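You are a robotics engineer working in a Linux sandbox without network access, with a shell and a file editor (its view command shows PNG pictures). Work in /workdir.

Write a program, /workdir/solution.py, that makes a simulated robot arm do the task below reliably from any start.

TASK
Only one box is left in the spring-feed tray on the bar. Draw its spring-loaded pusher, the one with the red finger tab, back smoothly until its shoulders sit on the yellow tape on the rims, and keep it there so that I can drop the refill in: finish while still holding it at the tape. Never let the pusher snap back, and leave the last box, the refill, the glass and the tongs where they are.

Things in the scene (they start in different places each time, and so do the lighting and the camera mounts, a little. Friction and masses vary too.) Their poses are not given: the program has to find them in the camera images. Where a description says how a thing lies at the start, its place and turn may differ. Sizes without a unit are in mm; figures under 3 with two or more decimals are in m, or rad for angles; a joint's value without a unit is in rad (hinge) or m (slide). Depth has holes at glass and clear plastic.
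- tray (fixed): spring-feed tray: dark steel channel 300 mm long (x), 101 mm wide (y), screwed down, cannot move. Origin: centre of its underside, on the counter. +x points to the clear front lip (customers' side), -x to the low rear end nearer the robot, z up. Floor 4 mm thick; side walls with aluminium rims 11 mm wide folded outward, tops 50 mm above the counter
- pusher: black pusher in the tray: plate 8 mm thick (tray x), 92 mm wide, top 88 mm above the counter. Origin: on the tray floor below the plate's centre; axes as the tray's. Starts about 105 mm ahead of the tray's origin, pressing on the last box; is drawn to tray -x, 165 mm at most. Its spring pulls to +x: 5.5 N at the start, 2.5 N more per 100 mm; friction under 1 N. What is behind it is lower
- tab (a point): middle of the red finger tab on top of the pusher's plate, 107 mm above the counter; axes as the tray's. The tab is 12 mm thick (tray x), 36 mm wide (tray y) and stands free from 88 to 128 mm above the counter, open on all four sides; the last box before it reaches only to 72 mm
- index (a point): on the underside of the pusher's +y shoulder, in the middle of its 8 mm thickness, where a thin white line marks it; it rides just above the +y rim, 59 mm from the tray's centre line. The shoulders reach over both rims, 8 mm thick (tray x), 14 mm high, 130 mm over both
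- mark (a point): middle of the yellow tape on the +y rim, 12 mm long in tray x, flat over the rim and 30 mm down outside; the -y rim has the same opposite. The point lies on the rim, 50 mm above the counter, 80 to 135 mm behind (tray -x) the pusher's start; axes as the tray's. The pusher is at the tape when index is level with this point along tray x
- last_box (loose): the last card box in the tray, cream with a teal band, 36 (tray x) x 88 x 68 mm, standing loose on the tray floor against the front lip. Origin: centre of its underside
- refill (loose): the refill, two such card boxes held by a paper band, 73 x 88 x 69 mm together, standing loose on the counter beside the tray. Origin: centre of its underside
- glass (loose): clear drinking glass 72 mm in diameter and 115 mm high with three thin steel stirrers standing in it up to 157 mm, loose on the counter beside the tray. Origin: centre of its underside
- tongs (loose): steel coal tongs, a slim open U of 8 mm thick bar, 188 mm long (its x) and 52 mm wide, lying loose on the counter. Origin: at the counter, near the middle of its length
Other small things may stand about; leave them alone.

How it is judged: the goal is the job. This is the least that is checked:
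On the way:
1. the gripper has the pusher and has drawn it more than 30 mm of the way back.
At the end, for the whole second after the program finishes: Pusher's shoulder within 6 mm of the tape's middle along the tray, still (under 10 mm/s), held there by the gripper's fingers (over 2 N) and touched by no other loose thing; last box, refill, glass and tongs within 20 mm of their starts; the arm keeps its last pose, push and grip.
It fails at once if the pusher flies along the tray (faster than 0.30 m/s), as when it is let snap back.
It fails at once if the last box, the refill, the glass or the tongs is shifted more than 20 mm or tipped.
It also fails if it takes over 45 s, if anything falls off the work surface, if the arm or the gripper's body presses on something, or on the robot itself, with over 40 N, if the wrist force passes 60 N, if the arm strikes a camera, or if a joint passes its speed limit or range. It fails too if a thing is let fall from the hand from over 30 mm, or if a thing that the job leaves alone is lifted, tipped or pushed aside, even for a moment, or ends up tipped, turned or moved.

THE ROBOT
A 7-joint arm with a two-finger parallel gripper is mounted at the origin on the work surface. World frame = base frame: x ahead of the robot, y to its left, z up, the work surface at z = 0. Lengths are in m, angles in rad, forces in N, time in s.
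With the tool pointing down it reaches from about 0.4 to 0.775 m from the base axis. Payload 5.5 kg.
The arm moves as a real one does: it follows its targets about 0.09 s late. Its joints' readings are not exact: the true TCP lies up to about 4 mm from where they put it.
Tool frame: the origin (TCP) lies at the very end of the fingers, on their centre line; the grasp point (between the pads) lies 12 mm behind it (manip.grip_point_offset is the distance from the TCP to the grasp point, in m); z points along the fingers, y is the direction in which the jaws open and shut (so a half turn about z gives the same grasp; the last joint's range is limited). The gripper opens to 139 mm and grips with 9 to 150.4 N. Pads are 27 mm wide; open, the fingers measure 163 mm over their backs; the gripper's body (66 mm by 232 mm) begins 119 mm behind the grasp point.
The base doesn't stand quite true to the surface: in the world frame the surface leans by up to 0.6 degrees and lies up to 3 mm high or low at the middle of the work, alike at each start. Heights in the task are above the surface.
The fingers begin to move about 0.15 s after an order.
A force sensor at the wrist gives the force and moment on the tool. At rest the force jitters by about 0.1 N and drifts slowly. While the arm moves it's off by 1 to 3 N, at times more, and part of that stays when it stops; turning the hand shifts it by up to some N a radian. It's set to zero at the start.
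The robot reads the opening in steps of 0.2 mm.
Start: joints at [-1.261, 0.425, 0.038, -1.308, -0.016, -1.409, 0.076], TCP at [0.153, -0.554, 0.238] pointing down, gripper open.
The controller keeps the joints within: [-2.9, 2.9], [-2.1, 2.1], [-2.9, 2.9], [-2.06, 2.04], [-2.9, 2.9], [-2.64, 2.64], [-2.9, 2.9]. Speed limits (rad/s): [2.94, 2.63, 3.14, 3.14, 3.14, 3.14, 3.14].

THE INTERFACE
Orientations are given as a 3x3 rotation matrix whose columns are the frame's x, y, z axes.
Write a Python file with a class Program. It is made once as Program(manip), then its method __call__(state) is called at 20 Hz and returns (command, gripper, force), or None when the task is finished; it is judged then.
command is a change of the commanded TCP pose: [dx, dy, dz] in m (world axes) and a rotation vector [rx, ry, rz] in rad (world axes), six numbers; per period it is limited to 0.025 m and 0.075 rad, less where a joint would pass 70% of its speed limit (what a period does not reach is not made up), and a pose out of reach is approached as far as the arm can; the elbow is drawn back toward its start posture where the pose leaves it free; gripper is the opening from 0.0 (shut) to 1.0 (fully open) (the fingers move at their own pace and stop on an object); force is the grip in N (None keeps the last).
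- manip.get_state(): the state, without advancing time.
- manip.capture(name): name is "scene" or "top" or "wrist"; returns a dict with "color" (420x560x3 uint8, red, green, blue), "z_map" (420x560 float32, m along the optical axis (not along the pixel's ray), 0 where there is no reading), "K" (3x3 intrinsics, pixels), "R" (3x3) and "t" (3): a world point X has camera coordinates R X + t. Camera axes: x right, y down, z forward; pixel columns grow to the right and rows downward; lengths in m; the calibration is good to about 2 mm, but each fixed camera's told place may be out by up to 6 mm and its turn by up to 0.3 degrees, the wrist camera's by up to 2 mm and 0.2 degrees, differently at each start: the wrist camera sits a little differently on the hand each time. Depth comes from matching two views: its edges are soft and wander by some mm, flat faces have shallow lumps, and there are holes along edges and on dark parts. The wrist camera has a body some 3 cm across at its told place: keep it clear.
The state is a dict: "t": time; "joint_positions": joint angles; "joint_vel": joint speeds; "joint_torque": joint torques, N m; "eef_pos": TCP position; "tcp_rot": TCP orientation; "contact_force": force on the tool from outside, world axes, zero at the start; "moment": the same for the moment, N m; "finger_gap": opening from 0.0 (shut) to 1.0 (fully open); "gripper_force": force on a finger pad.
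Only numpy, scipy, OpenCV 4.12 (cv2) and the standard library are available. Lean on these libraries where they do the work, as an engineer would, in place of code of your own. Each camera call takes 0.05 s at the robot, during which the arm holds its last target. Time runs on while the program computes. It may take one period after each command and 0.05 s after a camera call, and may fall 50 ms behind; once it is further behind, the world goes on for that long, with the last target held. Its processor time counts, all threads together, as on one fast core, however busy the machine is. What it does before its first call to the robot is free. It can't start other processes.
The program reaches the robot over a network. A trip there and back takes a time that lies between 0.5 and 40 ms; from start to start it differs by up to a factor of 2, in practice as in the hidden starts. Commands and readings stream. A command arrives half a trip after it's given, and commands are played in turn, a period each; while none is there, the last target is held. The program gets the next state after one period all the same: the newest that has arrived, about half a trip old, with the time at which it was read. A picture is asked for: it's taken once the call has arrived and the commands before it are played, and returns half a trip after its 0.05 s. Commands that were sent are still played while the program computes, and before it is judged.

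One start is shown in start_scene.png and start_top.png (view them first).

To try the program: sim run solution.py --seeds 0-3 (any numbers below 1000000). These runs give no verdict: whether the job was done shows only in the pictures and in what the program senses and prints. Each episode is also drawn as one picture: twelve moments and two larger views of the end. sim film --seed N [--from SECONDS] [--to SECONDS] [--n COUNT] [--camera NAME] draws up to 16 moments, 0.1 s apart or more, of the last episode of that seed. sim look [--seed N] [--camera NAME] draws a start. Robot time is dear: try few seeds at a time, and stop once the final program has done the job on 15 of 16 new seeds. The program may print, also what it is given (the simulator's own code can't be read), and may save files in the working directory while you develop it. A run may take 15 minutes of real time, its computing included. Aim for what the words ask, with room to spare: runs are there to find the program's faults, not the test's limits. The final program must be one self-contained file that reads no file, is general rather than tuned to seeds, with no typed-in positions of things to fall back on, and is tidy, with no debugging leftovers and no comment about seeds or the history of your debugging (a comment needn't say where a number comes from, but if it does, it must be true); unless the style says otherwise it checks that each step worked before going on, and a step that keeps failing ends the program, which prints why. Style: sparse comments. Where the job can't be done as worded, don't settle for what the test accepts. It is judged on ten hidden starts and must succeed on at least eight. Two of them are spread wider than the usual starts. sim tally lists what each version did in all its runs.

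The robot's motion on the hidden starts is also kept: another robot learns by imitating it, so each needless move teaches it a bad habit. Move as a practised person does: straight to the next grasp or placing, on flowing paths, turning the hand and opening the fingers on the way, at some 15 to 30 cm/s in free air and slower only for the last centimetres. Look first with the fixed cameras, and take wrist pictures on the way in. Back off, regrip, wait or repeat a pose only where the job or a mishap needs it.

View /workdir/start_scene.png

View /workdir/start_top.png

```bash
cd /workdir; ls -la; sim --help; sim run --help; sim look --help; sim film --help; nproc; python3 -c "import cv2, scipy; print(cv2.__version__, scipy.__version__)"
```

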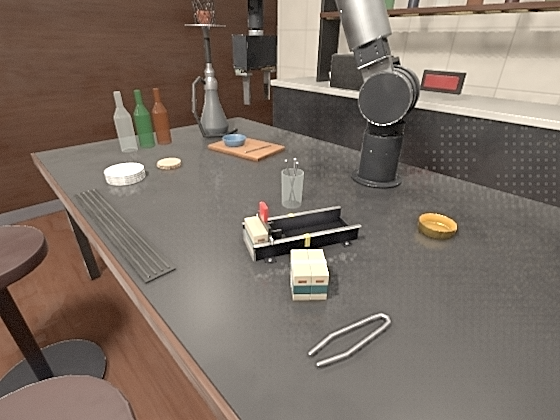

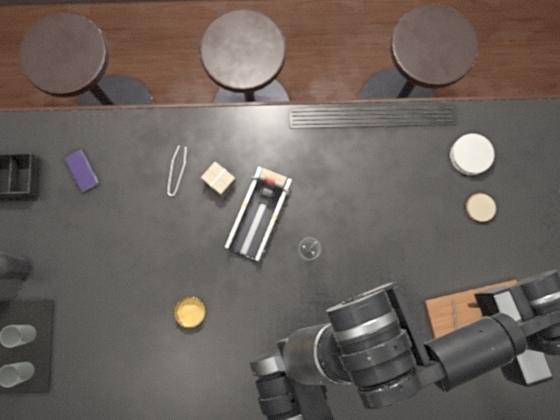

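```text
total 668
drwxr-xr-x  3 agent agent   4096 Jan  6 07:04 .
drwxr-xr-x 23 root  root    4096 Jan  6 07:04 ..
drwxr-xr-x  2 agent agent   4096 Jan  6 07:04 pics
-rw-r--r--  1 agent agent 353780 Jan  1  1970 start_scene.png
-rw-r--r--  1 agent agent 312335 Jan  1  1970 start_top.png
usage: sim [-h] {run,look,film,tally} ...

positional arguments:
  {run,look,film,tally}

options:
  -h, --help            show this help message and exit
usage: sim run [-h] [--seeds SEEDS] [--film] program

positional arguments:
  program

options:
  -h, --help     show this help message and exit
  --seeds SEEDS
  --film
usage: sim look [-h] [--seed SEED] [--camera CAMERA]

options:
  -h, --help       show this help message and exit
  --seed SEED
  --camera CAMERA
usage: sim film [-h] [--seed SEED] [--from START] [--to STOP] [--n N]
                [--camera CAMERA]

options:
  -h, --help       show this help message and exit
  --seed SEED
  --from START
  --to STOP
  --n N
  --camera CAMERA
4
4.12.0 1.16.1
```

```bash
cd /workdir; mkdir -p dev data; cat > dev/cap.py <<'E'
import numpy as np, pickle, os, time
class Program:
    def __init__(s, m):
        s.m=m
        print([a for a in dir(m) if not a.startswith('_')], m.grip_point_offset)
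    def __call__(s, st):
        d={n:s.m.capture(n) for n in ('scene','top','wrist')}
        d['st']=st
        i=0
        while os.path.exists(f'/workdir/data/start{i}.pkl'): i+=1
        pickle.dump(d,open(f'/workdir/data/start{i}.pkl','wb'))
        print(i,st)
        for n in ('scene','top','wrist'):
            c=d[n]; print(n,c['K'].round(1).tolist(), (-c['R'].T@c['t']).round(4), c['R'].round(3).tolist())
        return None
E
sim run dev/cap.py --seeds 0-0; ls data pics; sim tally
```

```text
seed 0: ran (1.47 s)
  peaks (forces smoothed over 0.04 s; joint_speed as a share of its limit): {'wrist_N': 0.04, 'joint_speed': 0.0}
  printed:
    ['Unreachable', 'capture', 'get_state', 'grip_point_offset'] 0.0115
    0 {'t': 0.0, 'joint_positions': array([-1.26142258,  0.42477653,  0.03769199, -1.30897617, -0.01554318,
           -1.40884253,  0.07642967]), 'joint_vel': array([-3.12042885e-03, -1.12274010e-03, -2.62827968e-03,  6.59464740e-05,
            1.92254123e-03,  5.29417201e-03,  4.04253779e-04]), 'joint_torque': array([ 6.27643044e-01, -7.30928630e+01, -2.83326872e+00,  2.57595786e+01,
           -1.78888759e+00, -2.78616416e-02,  2.10206605e-02]), 'eef_pos': array([ 0.15324958, -0.553831  ,  0.23822963]), 'tcp_rot': array([[ 2.66545132e-01, -9.63822436e-01, -6.19230993e-05],
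           [-9.63822163e-01, -2.66545103e-01,  7.38879279e-04],
           [-7.28653726e-04, -1.37261819e-04, -9.99999725e-01]]), 'contact_force': array([0., 0., 0.]), 'moment': array([-0.00291638, -0.00188642, -0.0043867 ]), 'gripper_force': 0.0, 'finger_gap': 1.0004830569574623}
    scene [[309.8, 0.0, 281.2], [0.0, 309.8, 207.9], [0.0, 0.0, 1.0]] [1.0839 0.5374 0.4863] [[-0.689, 0.725, 0.011], [0.34, 0.336, -0.879], [-0.641, -0.601, -0.477]]
    top [[507.5, 0.0, 277.8], [0.0, 507.5, 215.5], [0.0, 0.0, 1.0]] [0.2553 0.0344 1.7442] [[0.011, -1.0, 0.006], [-0.985, -0.012, -0.171], [0.171, -0.004, -0.985]]
    wrist [[388.1, 0.0, 278.9], [0.0, 388.1, 210.2], [0.0, 0.0, 1.0]] [ 0.1851 -0.6245  0.4792] [[-0.964, -0.266, 0.001], [-0.259, 0.942, 0.212], [-0.057, 0.204, -0.977]]
1 run
data:
start0.pkl

pics:
version 1, dev/cap.py: 1 runs, on seeds 0; peak wrist force 0 N, highest fall 0 mm, largest shift of a thing to be left alone 0 mm
The program as it stands hasn't run.
```

```bash
cd /workdir; sim run dev/cap.py --seeds 1-7 | grep -E "^seed|scene|top"; cat > dev/view.py <<'E'
import pickle,cv2,numpy as np,sys
def ortho(c,z,x0=0.25,x1=0.95,y0=-0.4,y1=0.4,res=0.0015):
    xs=np.arange(x1,x0,-res); ys=np.arange(y1,y0,-res)
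    Y,X=np.meshgrid(ys,xs)
    P=np.stack([X,Y,np.full_like(X,z)],-1)@c['R'].T+c['t']
    uv=P@c['K'].T; uv=(uv[...,:2]/uv[...,2:]).astype(np.float32)
    return cv2.remap(c['color'],uv[...,0],uv[...,1],cv2.INTER_CUBIC)
if __name__=='__main__':
  ds=[pickle.load(open(f'data/start{i}.pkl','rb')) for i in range(8)]
  for n in ('top','scene'):
    im=[ortho(d[n],0.05) if n=='top' else d[n]['color'] for d in ds]
    cv2.imwrite(f'pics/all_{n}.png',np.vstack([np.hstack(im[:4]),np.hstack(im[4:])])[...,::-1])
E
python3 dev/view.py
```

View /workdir/pics/all_top.png

View /workdir/pics/all_scene.png

```text
seed 1: ran (1.47 s)
    scene [[309.8, 0.0, 281.2], [0.0, 309.8, 207.9], [0.0, 0.0, 1.0]] [1.0681 0.5582 0.4868] [[-0.72, 0.694, -0.016], [0.352, 0.346, -0.87], [-0.598, -0.632, -0.493]]
    top [[507.5, 0.0, 277.8], [0.0, 507.5, 215.5], [0.0, 0.0, 1.0]] [0.2545 0.055  1.726 ] [[0.014, -1.0, 0.022], [-0.984, -0.018, -0.175], [0.175, -0.019, -0.984]]
seed 2: ran (1.47 s)
    scene [[309.8, 0.0, 281.2], [0.0, 309.8, 207.9], [0.0, 0.0, 1.0]] [1.0564 0.5637 0.481 ] [[-0.724, 0.689, 0.021], [0.308, 0.35, -0.885], [-0.617, -0.634, -0.466]]
    top [[507.5, 0.0, 277.8], [0.0, 507.5, 215.5], [0.0, 0.0, 1.0]] [0.2523 0.0263 1.7274] [[0.002, -1.0, -0.017], [-0.985, 0.001, -0.172], [0.172, 0.017, -0.985]]
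seed 3: ran (1.47 s)
    scene [[309.8, 0.0, 281.2], [0.0, 309.8, 207.9], [0.0, 0.0, 1.0]] [1.0736 0.5642 0.4804] [[-0.724, 0.69, -0.001], [0.307, 0.321, -0.896], [-0.617, -0.649, -0.445]]
    top [[507.5, 0.0, 277.8], [0.0, 507.5, 215.5], [0.0, 0.0, 1.0]] [0.282  0.0217 1.7591] [[0.014, -1.0, 0.001], [-0.99, -0.014, -0.143], [0.143, 0.001, -0.99]]
seed 4: ran (1.47 s)
    scene [[309.8, 0.0, 281.2], [0.0, 309.8, 207.9], [0.0, 0.0, 1.0]] [1.0985 0.5534 0.4762] [[-0.689, 0.724, 0.022], [0.294, 0.308, -0.905], [-0.662, -0.618, -0.425]]
    top [[507.5, 0.0, 277.8], [0.0, 507.5, 215.5], [0.0, 0.0, 1.0]] [0.2701 0.0272 1.749 ] [[-0.028, -1.0, 0.001], [-0.985, 0.027, -0.17], [0.17, -0.005, -0.985]]
seed 5: ran (1.47 s)
    scene [[309.8, 0.0, 281.2], [0.0, 309.8, 207.9], [0.0, 0.0, 1.0]] [1.0961 0.557  0.4823] [[-0.712, 0.702, 0.004], [0.309, 0.318, -0.896], [-0.631, -0.637, -0.443]]
    top [[507.5, 0.0, 277.8], [0.0, 507.5, 215.5], [0.0, 0.0, 1.0]] [0.2586 0.0349 1.7572] [[-0.007, -1.0, 0.008], [-0.986, 0.005, -0.165], [0.165, -0.009, -0.986]]
seed 6: ran (1.47 s)
    scene [[309.8, 0.0, 281.2], [0.0, 309.8, 207.9], [0.0, 0.0, 1.0]] [1.086  0.5654 0.4911] [[-0.702, 0.712, 0.016], [0.326, 0.341, -0.882], [-0.633, -0.614, -0.471]]
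    top [[507.5, 0.0, 277.8], [0.0, 507.5, 215.5], [0.0, 0.0, 1.0]] [0.2501 0.0389 1.7243] [[0.018, -1.0, 0.016], [-0.982, -0.021, -0.185], [0.186, -0.012, -0.983]]
seed 7: ran (1.47 s)
    scene [[309.8, 0.0, 281.2], [0.0, 309.8, 207.9], [0.0, 0.0, 1.0]] [1.0569 0.5455 0.4629] [[-0.707, 0.707, -0.019], [0.341, 0.317, -0.885], [-0.62, -0.632, -0.465]]
    top [[507.5, 0.0, 277.8], [0.0, 507.5, 215.5], [0.0, 0.0, 1.0]] [0.2408 0.0345 1.734 ] [[0.028, -1.0, -0.002], [-0.982, -0.028, -0.186], [0.186, 0.007, -0.983]]
```

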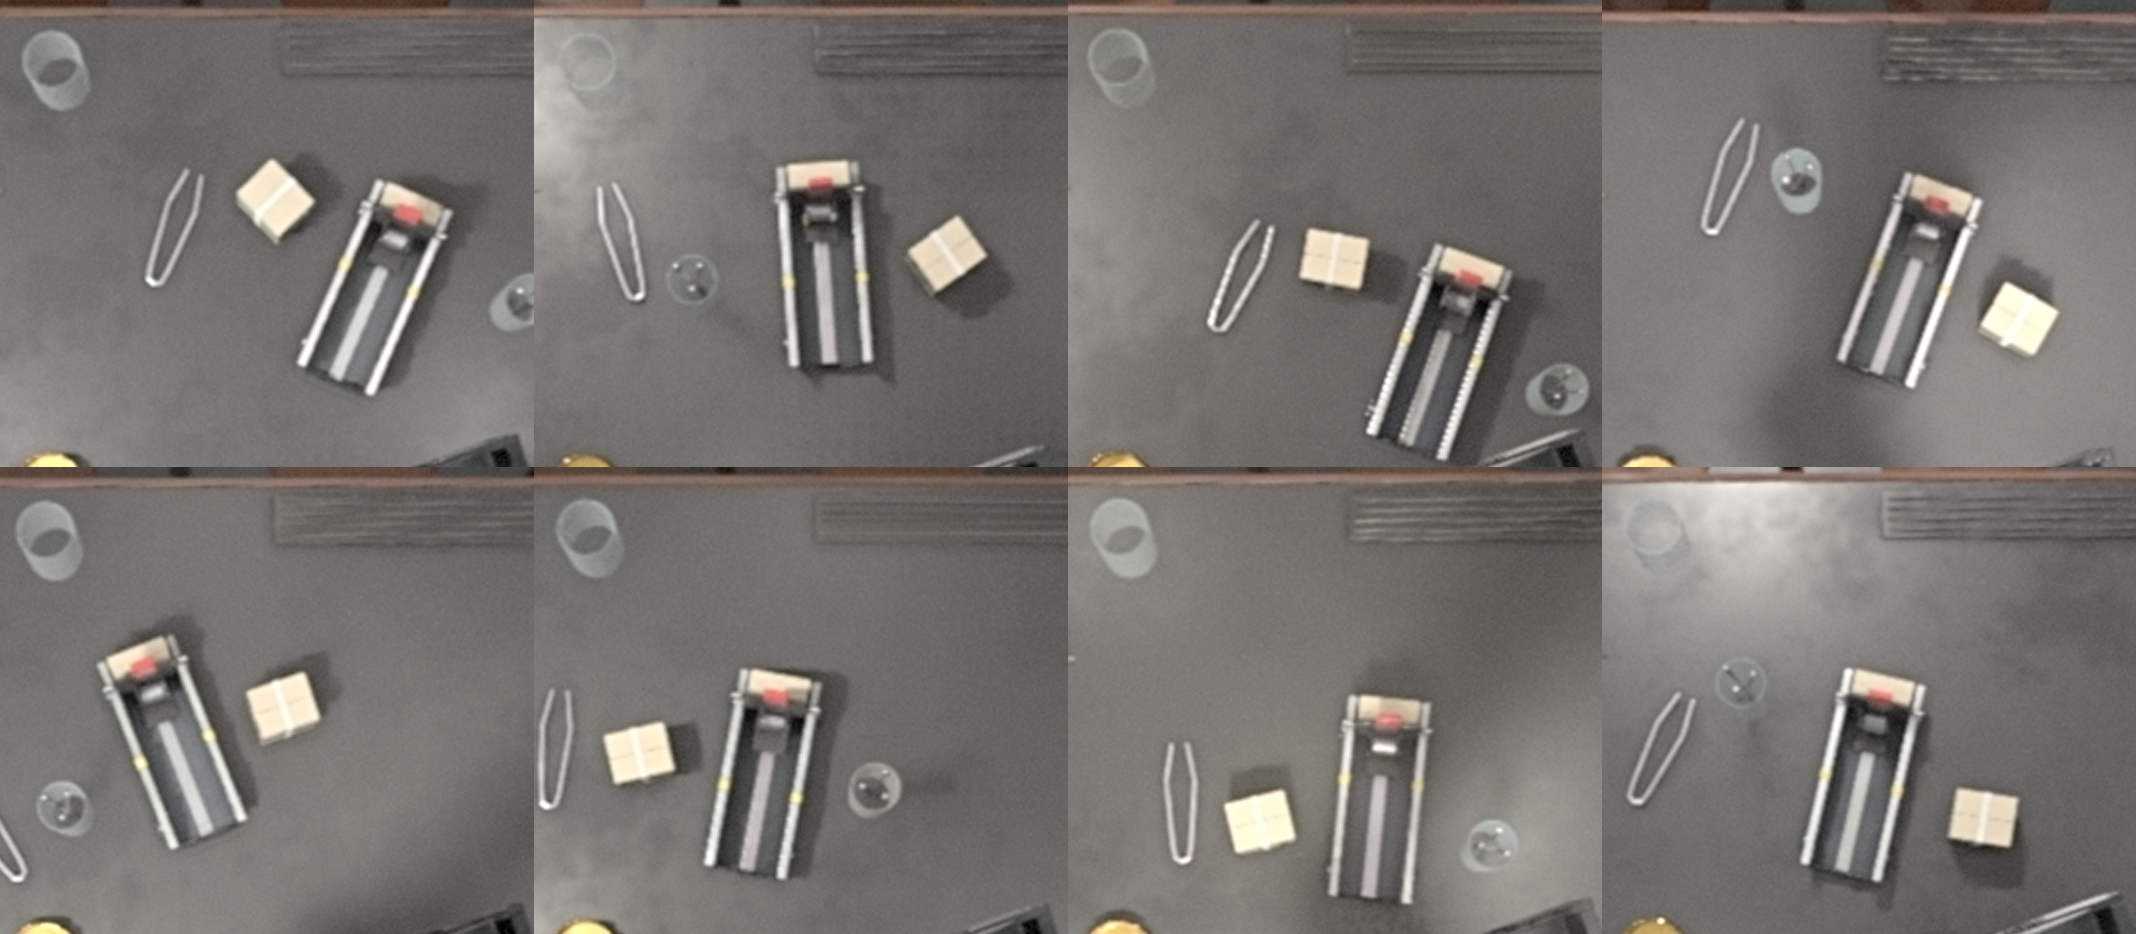

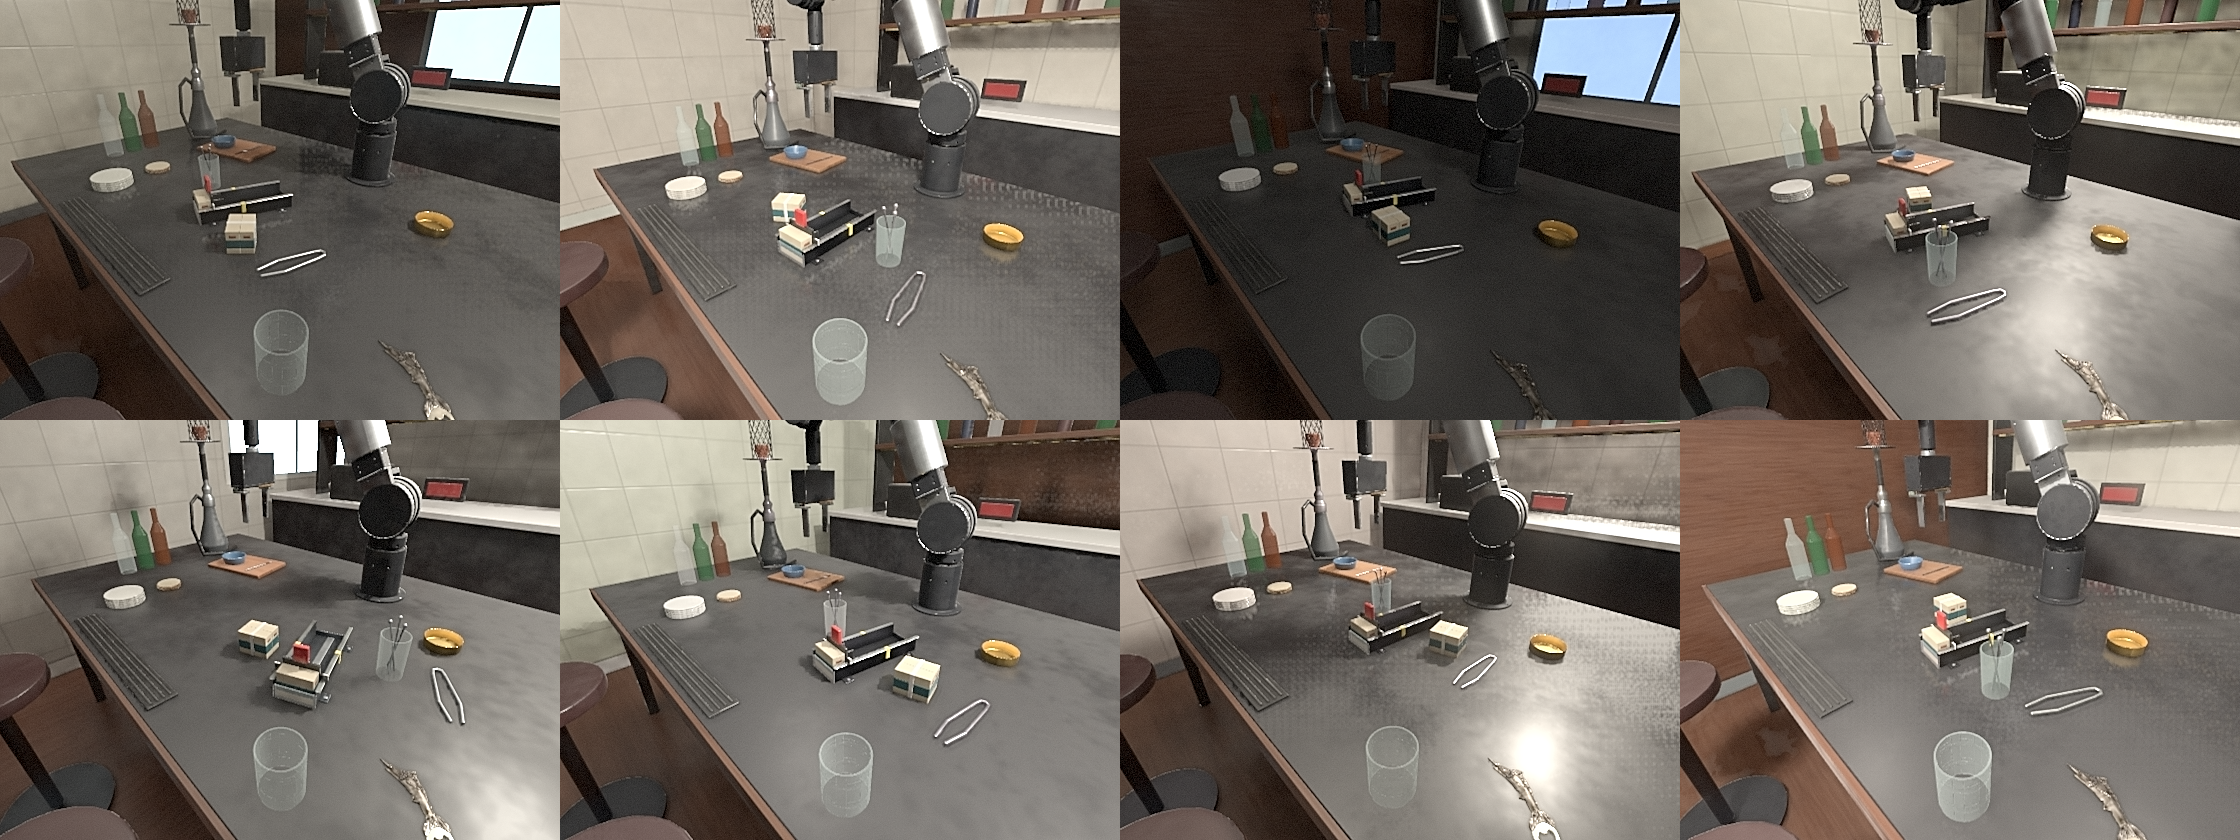

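```bash
cd /workdir; cat > dev/v2.py <<'E'
import pickle,cv2,numpy as np
rows=[]
for i in (0,2):
    d=pickle.load(open(f'data/start{i}.pkl','rb'))
    w=d['wrist']; t=d['top']
    def dz(z,a,b): 
        o=cv2.applyColorMap(np.clip((z-a)/(b-a)*255,0,255).astype(np.uint8),cv2.COLORMAP_JET); o[z==0]=0; return o
    v,u=np.mgrid[:420,:560]
    P=(np.stack([u,v,np.ones_like(u)],-1)@np.linalg.inv(t['K']).T*t['z_map'][...,None]-t['t'])@t['R']
    h=np.where(t['z_map']>0,P[...,2],0)
    crop=lambda a:cv2.resize(a[130:280,200:400],(560,420),interpolation=cv2.INTER_NEAREST)
    rows.append(np.hstack([w['color'][...,::-1],dz(w['z_map'],0.1,0.55),crop(t['color'][...,::-1]),crop(dz(h,-0.03,0.15))]))
cv2.imwrite('pics/v2.png',np.vstack(rows))
for i in range(8):
    d=pickle.load(open(f'data/start{i}.pkl','rb')); w=d['wrist'];st=d['st']
    print((st['tcp_rot'].T@(-w['R'].T@w['t']-st['eef_pos'])).round(4),(w['R']@st['tcp_rot'])[2].round(3))
E
python3 dev/v2.py
```

View /workdir/pics/v2.png

```text
[ 0.0764 -0.0119 -0.241 ] [-0.211  0.001  0.977]
[ 0.0764 -0.0119 -0.241 ] [-0.211  0.001  0.977]
[ 0.0764 -0.0119 -0.241 ] [-0.211  0.001  0.977]
[ 0.0764 -0.0119 -0.241 ] [-0.211  0.001  0.977]
[ 0.0764 -0.0119 -0.241 ] [-0.211  0.001  0.977]
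[ 0.0764 -0.0119 -0.241 ] [-0.211  0.001  0.977]
[ 0.0764 -0.0119 -0.241 ] [-0.211  0.001  0.977]
[ 0.0764 -0.0119 -0.241 ] [-0.211  0.001  0.977]
```

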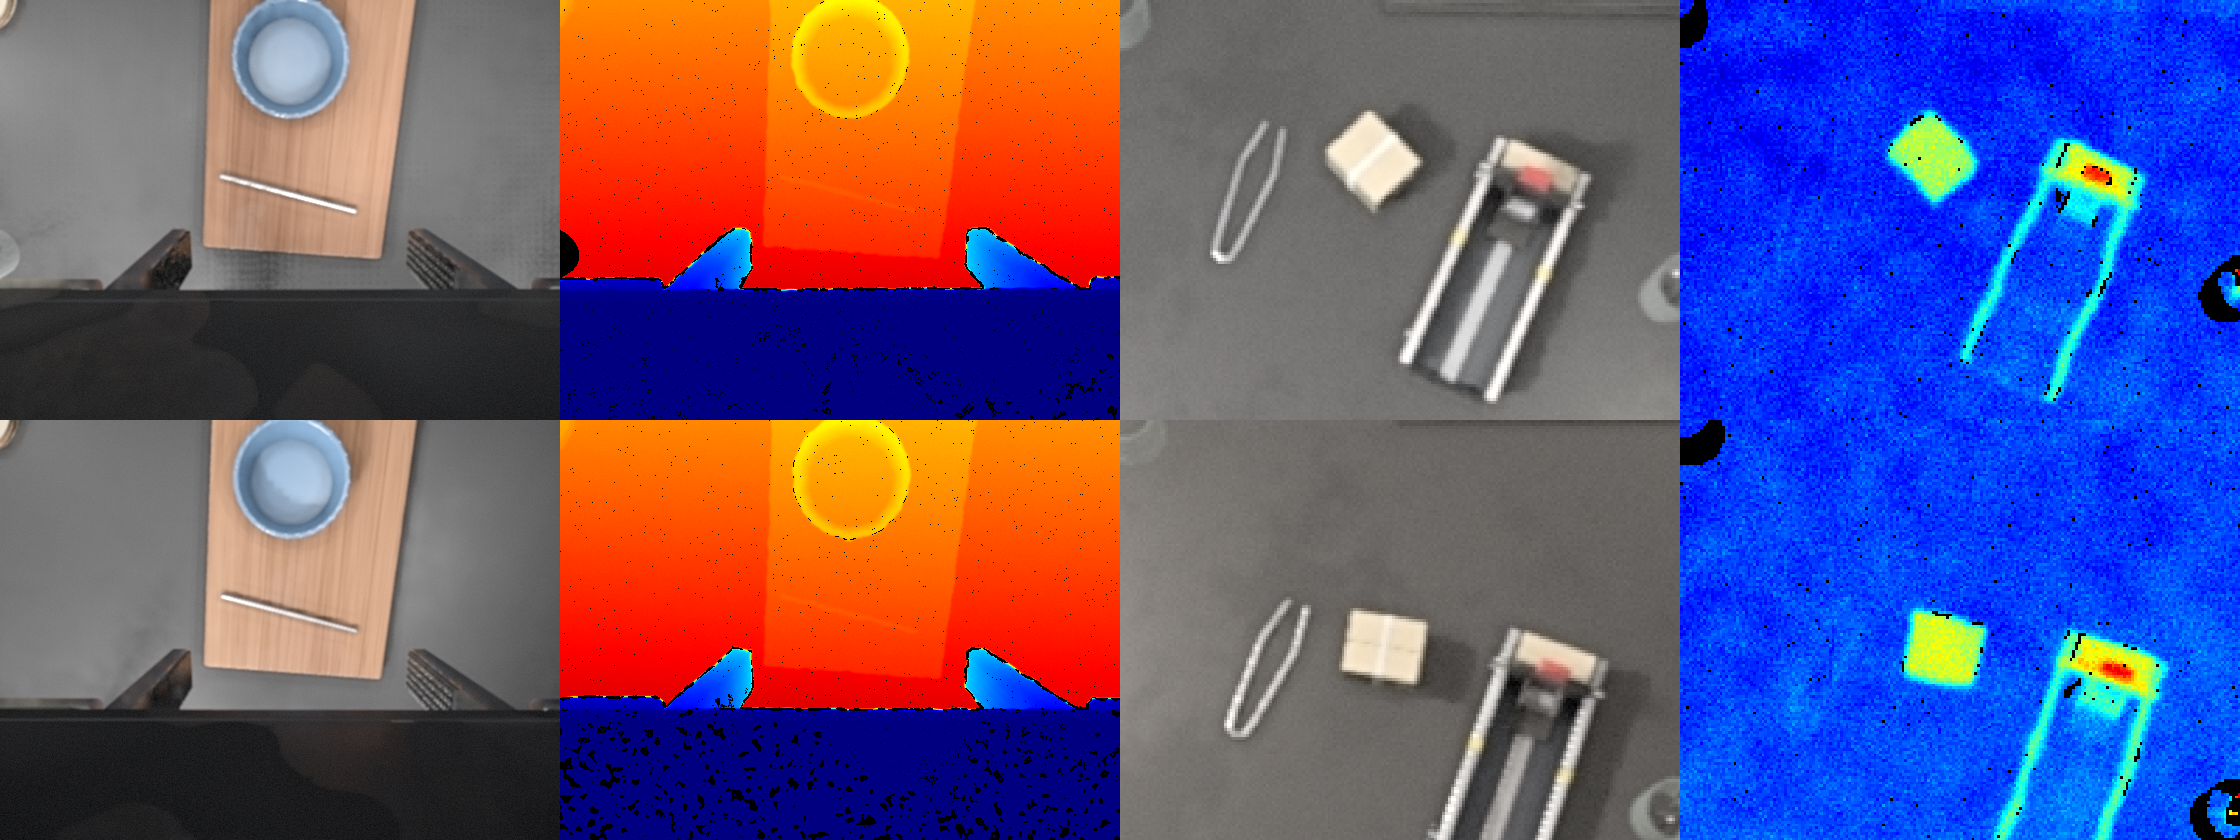

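```bash
cd /workdir; cat > dev/top.py <<'E'
import pickle,cv2,numpy as np,time
def cloud(pic):
    v,u=np.mgrid[:420,:560].astype(np.float32)
    K=pic['K']; z=pic['z_map']
    P=np.stack([(u-K[0,2])/K[0,0]*z,(v-K[1,2])/K[1,1]*z,z],-1)
    P=(P-pic['t'])@pic['R']; P[z<=0]=np.nan
    return P
def proj(pic,X):
    p=(X@pic['R'].T+pic['t'])@pic['K'].T
    return (p[...,:2]/p[...,2:]).astype(np.float32)
def samp(pic,img,X):
    uv=proj(pic,X); s=uv.shape[:-1]; uv=uv.reshape(s[0],-1,2)
    return cv2.remap(img,uv,None,cv2.INTER_LINEAR).reshape(s+img.shape[2:])
def rz(a): return np.array([[np.cos(a),-np.sin(a),0],[np.sin(a),np.cos(a),0],[0,0,1]])
def onplane(pic,uv,z):
    d=pic['R'].T@np.linalg.solve(pic['K'],[*uv,1]); c=-pic['R'].T@pic['t']
    return c+d*(z-c[2])/d[2]
def locate(pic):
    col=pic['color'].astype(np.float32); r,g,b=col.transpose(2,0,1)
    P=cloud(pic)
    red=(r-np.maximum(g,b))/(r+10)
    n,lab,st,cen=cv2.connectedComponentsWithStats((red>0.35).astype(np.uint8))
    out=[]
    for i in range(1,n):
        if st[i,4]<8 or st[i,4]>200: continue
        h=np.nanmedian(P[lab==i][:,2])
        if 0.08<h<0.15: out.append((onplane(pic,cen[i],0.118),h,st[i,4]))
    tab=out[0][0]
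    grey=col.mean(2)
    yaws=np.radians(np.arange(-90,90,1.))
    xs=np.linspace(-0.24,-0.02,40); ys=np.arange(-0.09,0.0901,0.003)
    L=np.stack(np.broadcast_arrays(xs[:,None],ys[None],0.05),-1)
    X=np.stack([L@rz(a).T for a in yaws])+[tab[0],tab[1],0]
    H=np.nan_to_num(P[...,2],nan=0).astype(np.float32).clip(0,0.05)
    res=[]
    for img in (grey,H):
        S=samp(pic,img,X).mean(1)
        ridge=S[:,4:-4]-0.5*(S[:,:-8]+S[:,8:])
        sc=ridge[:,:-38]+ridge[:,38:]
        k,j=np.unravel_index(sc.argmax(),sc.shape)
        res.append((np.degrees(yaws[k]),ys[4+19+j],sc.max()))
    return out,res
if __name__=='__main__':
  ims=[]
  for i in range(8):
    d=pickle.load(open(f'data/start{i}.pkl','rb')); t=time.time()
    o,res=locate(d['top']); print(i,[(a.round(3),round(h,3),n) for a,h,n in o],np.round(res,3).tolist(),round(time.time()-t,3))
    xs=np.arange(0.08,-0.28,-0.001); ys=np.arange(0.1,-0.1,-0.001)
    L=np.stack(np.broadcast_arrays(xs[:,None],ys[None],0.05),-1)
    ims.append(samp(d['top'],d['top']['color'],L@rz(np.radians(res[0][0])).T+o[0][0]*[1,1,0]))
  cv2.imwrite('pics/v3.png',np.hstack(ims)[...,::-1])
E
python3 dev/top.py
```

View /workdir/pics/v3.png

```text
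0 [(array([ 0.615, -0.201,  0.118]), np.float64(0.113), np.int32(40))] [[-24.0, -0.003, 303.56], [-24.0, -0.003, 0.059]] 0.111
1 [(array([ 0.658, -0.027,  0.118]), np.float64(0.115), np.int32(22))] [[4.0, 0.0, 260.182], [4.0, 0.003, 0.054]] 0.056
2 [(array([ 0.521, -0.193,  0.118]), np.float64(0.124), np.int32(29))] [[-20.0, 0.0, 291.513], [-20.0, 0.0, 0.062]] 0.05
3 [(array([ 0.63 , -0.097,  0.118]), np.float64(0.112), np.int32(21))] [[-20.0, 0.0, 259.406], [-20.0, 0.0, 0.037]] 0.051
4 [(array([0.636, 0.181, 0.118]), np.float64(0.105), np.int32(30))] [[22.0, 0.0, 243.43], [22.0, 0.003, 0.054]] 0.062
5 [(array([0.592, 0.038, 0.118]), np.float64(0.112), np.int32(32))] [[-10.0, 0.0, 260.154], [-9.0, 0.003, 0.053]] 0.049
6 [(array([ 0.557, -0.079,  0.118]), np.float64(0.124), np.int32(8))] [[-5.0, 0.003, 211.434], [-5.0, 0.006, 0.055]] 0.054
7 [(array([ 0.589, -0.014,  0.118]), np.float64(0.107), np.int32(18))] [[-13.0, 0.0, 289.39], [-13.0, 0.003, 0.056]] 0.054
/workdir/dev/top.py:26: RuntimeWarning: All-NaN slice encountered
  h=np.nanmedian(P[lab==i][:,2])
```

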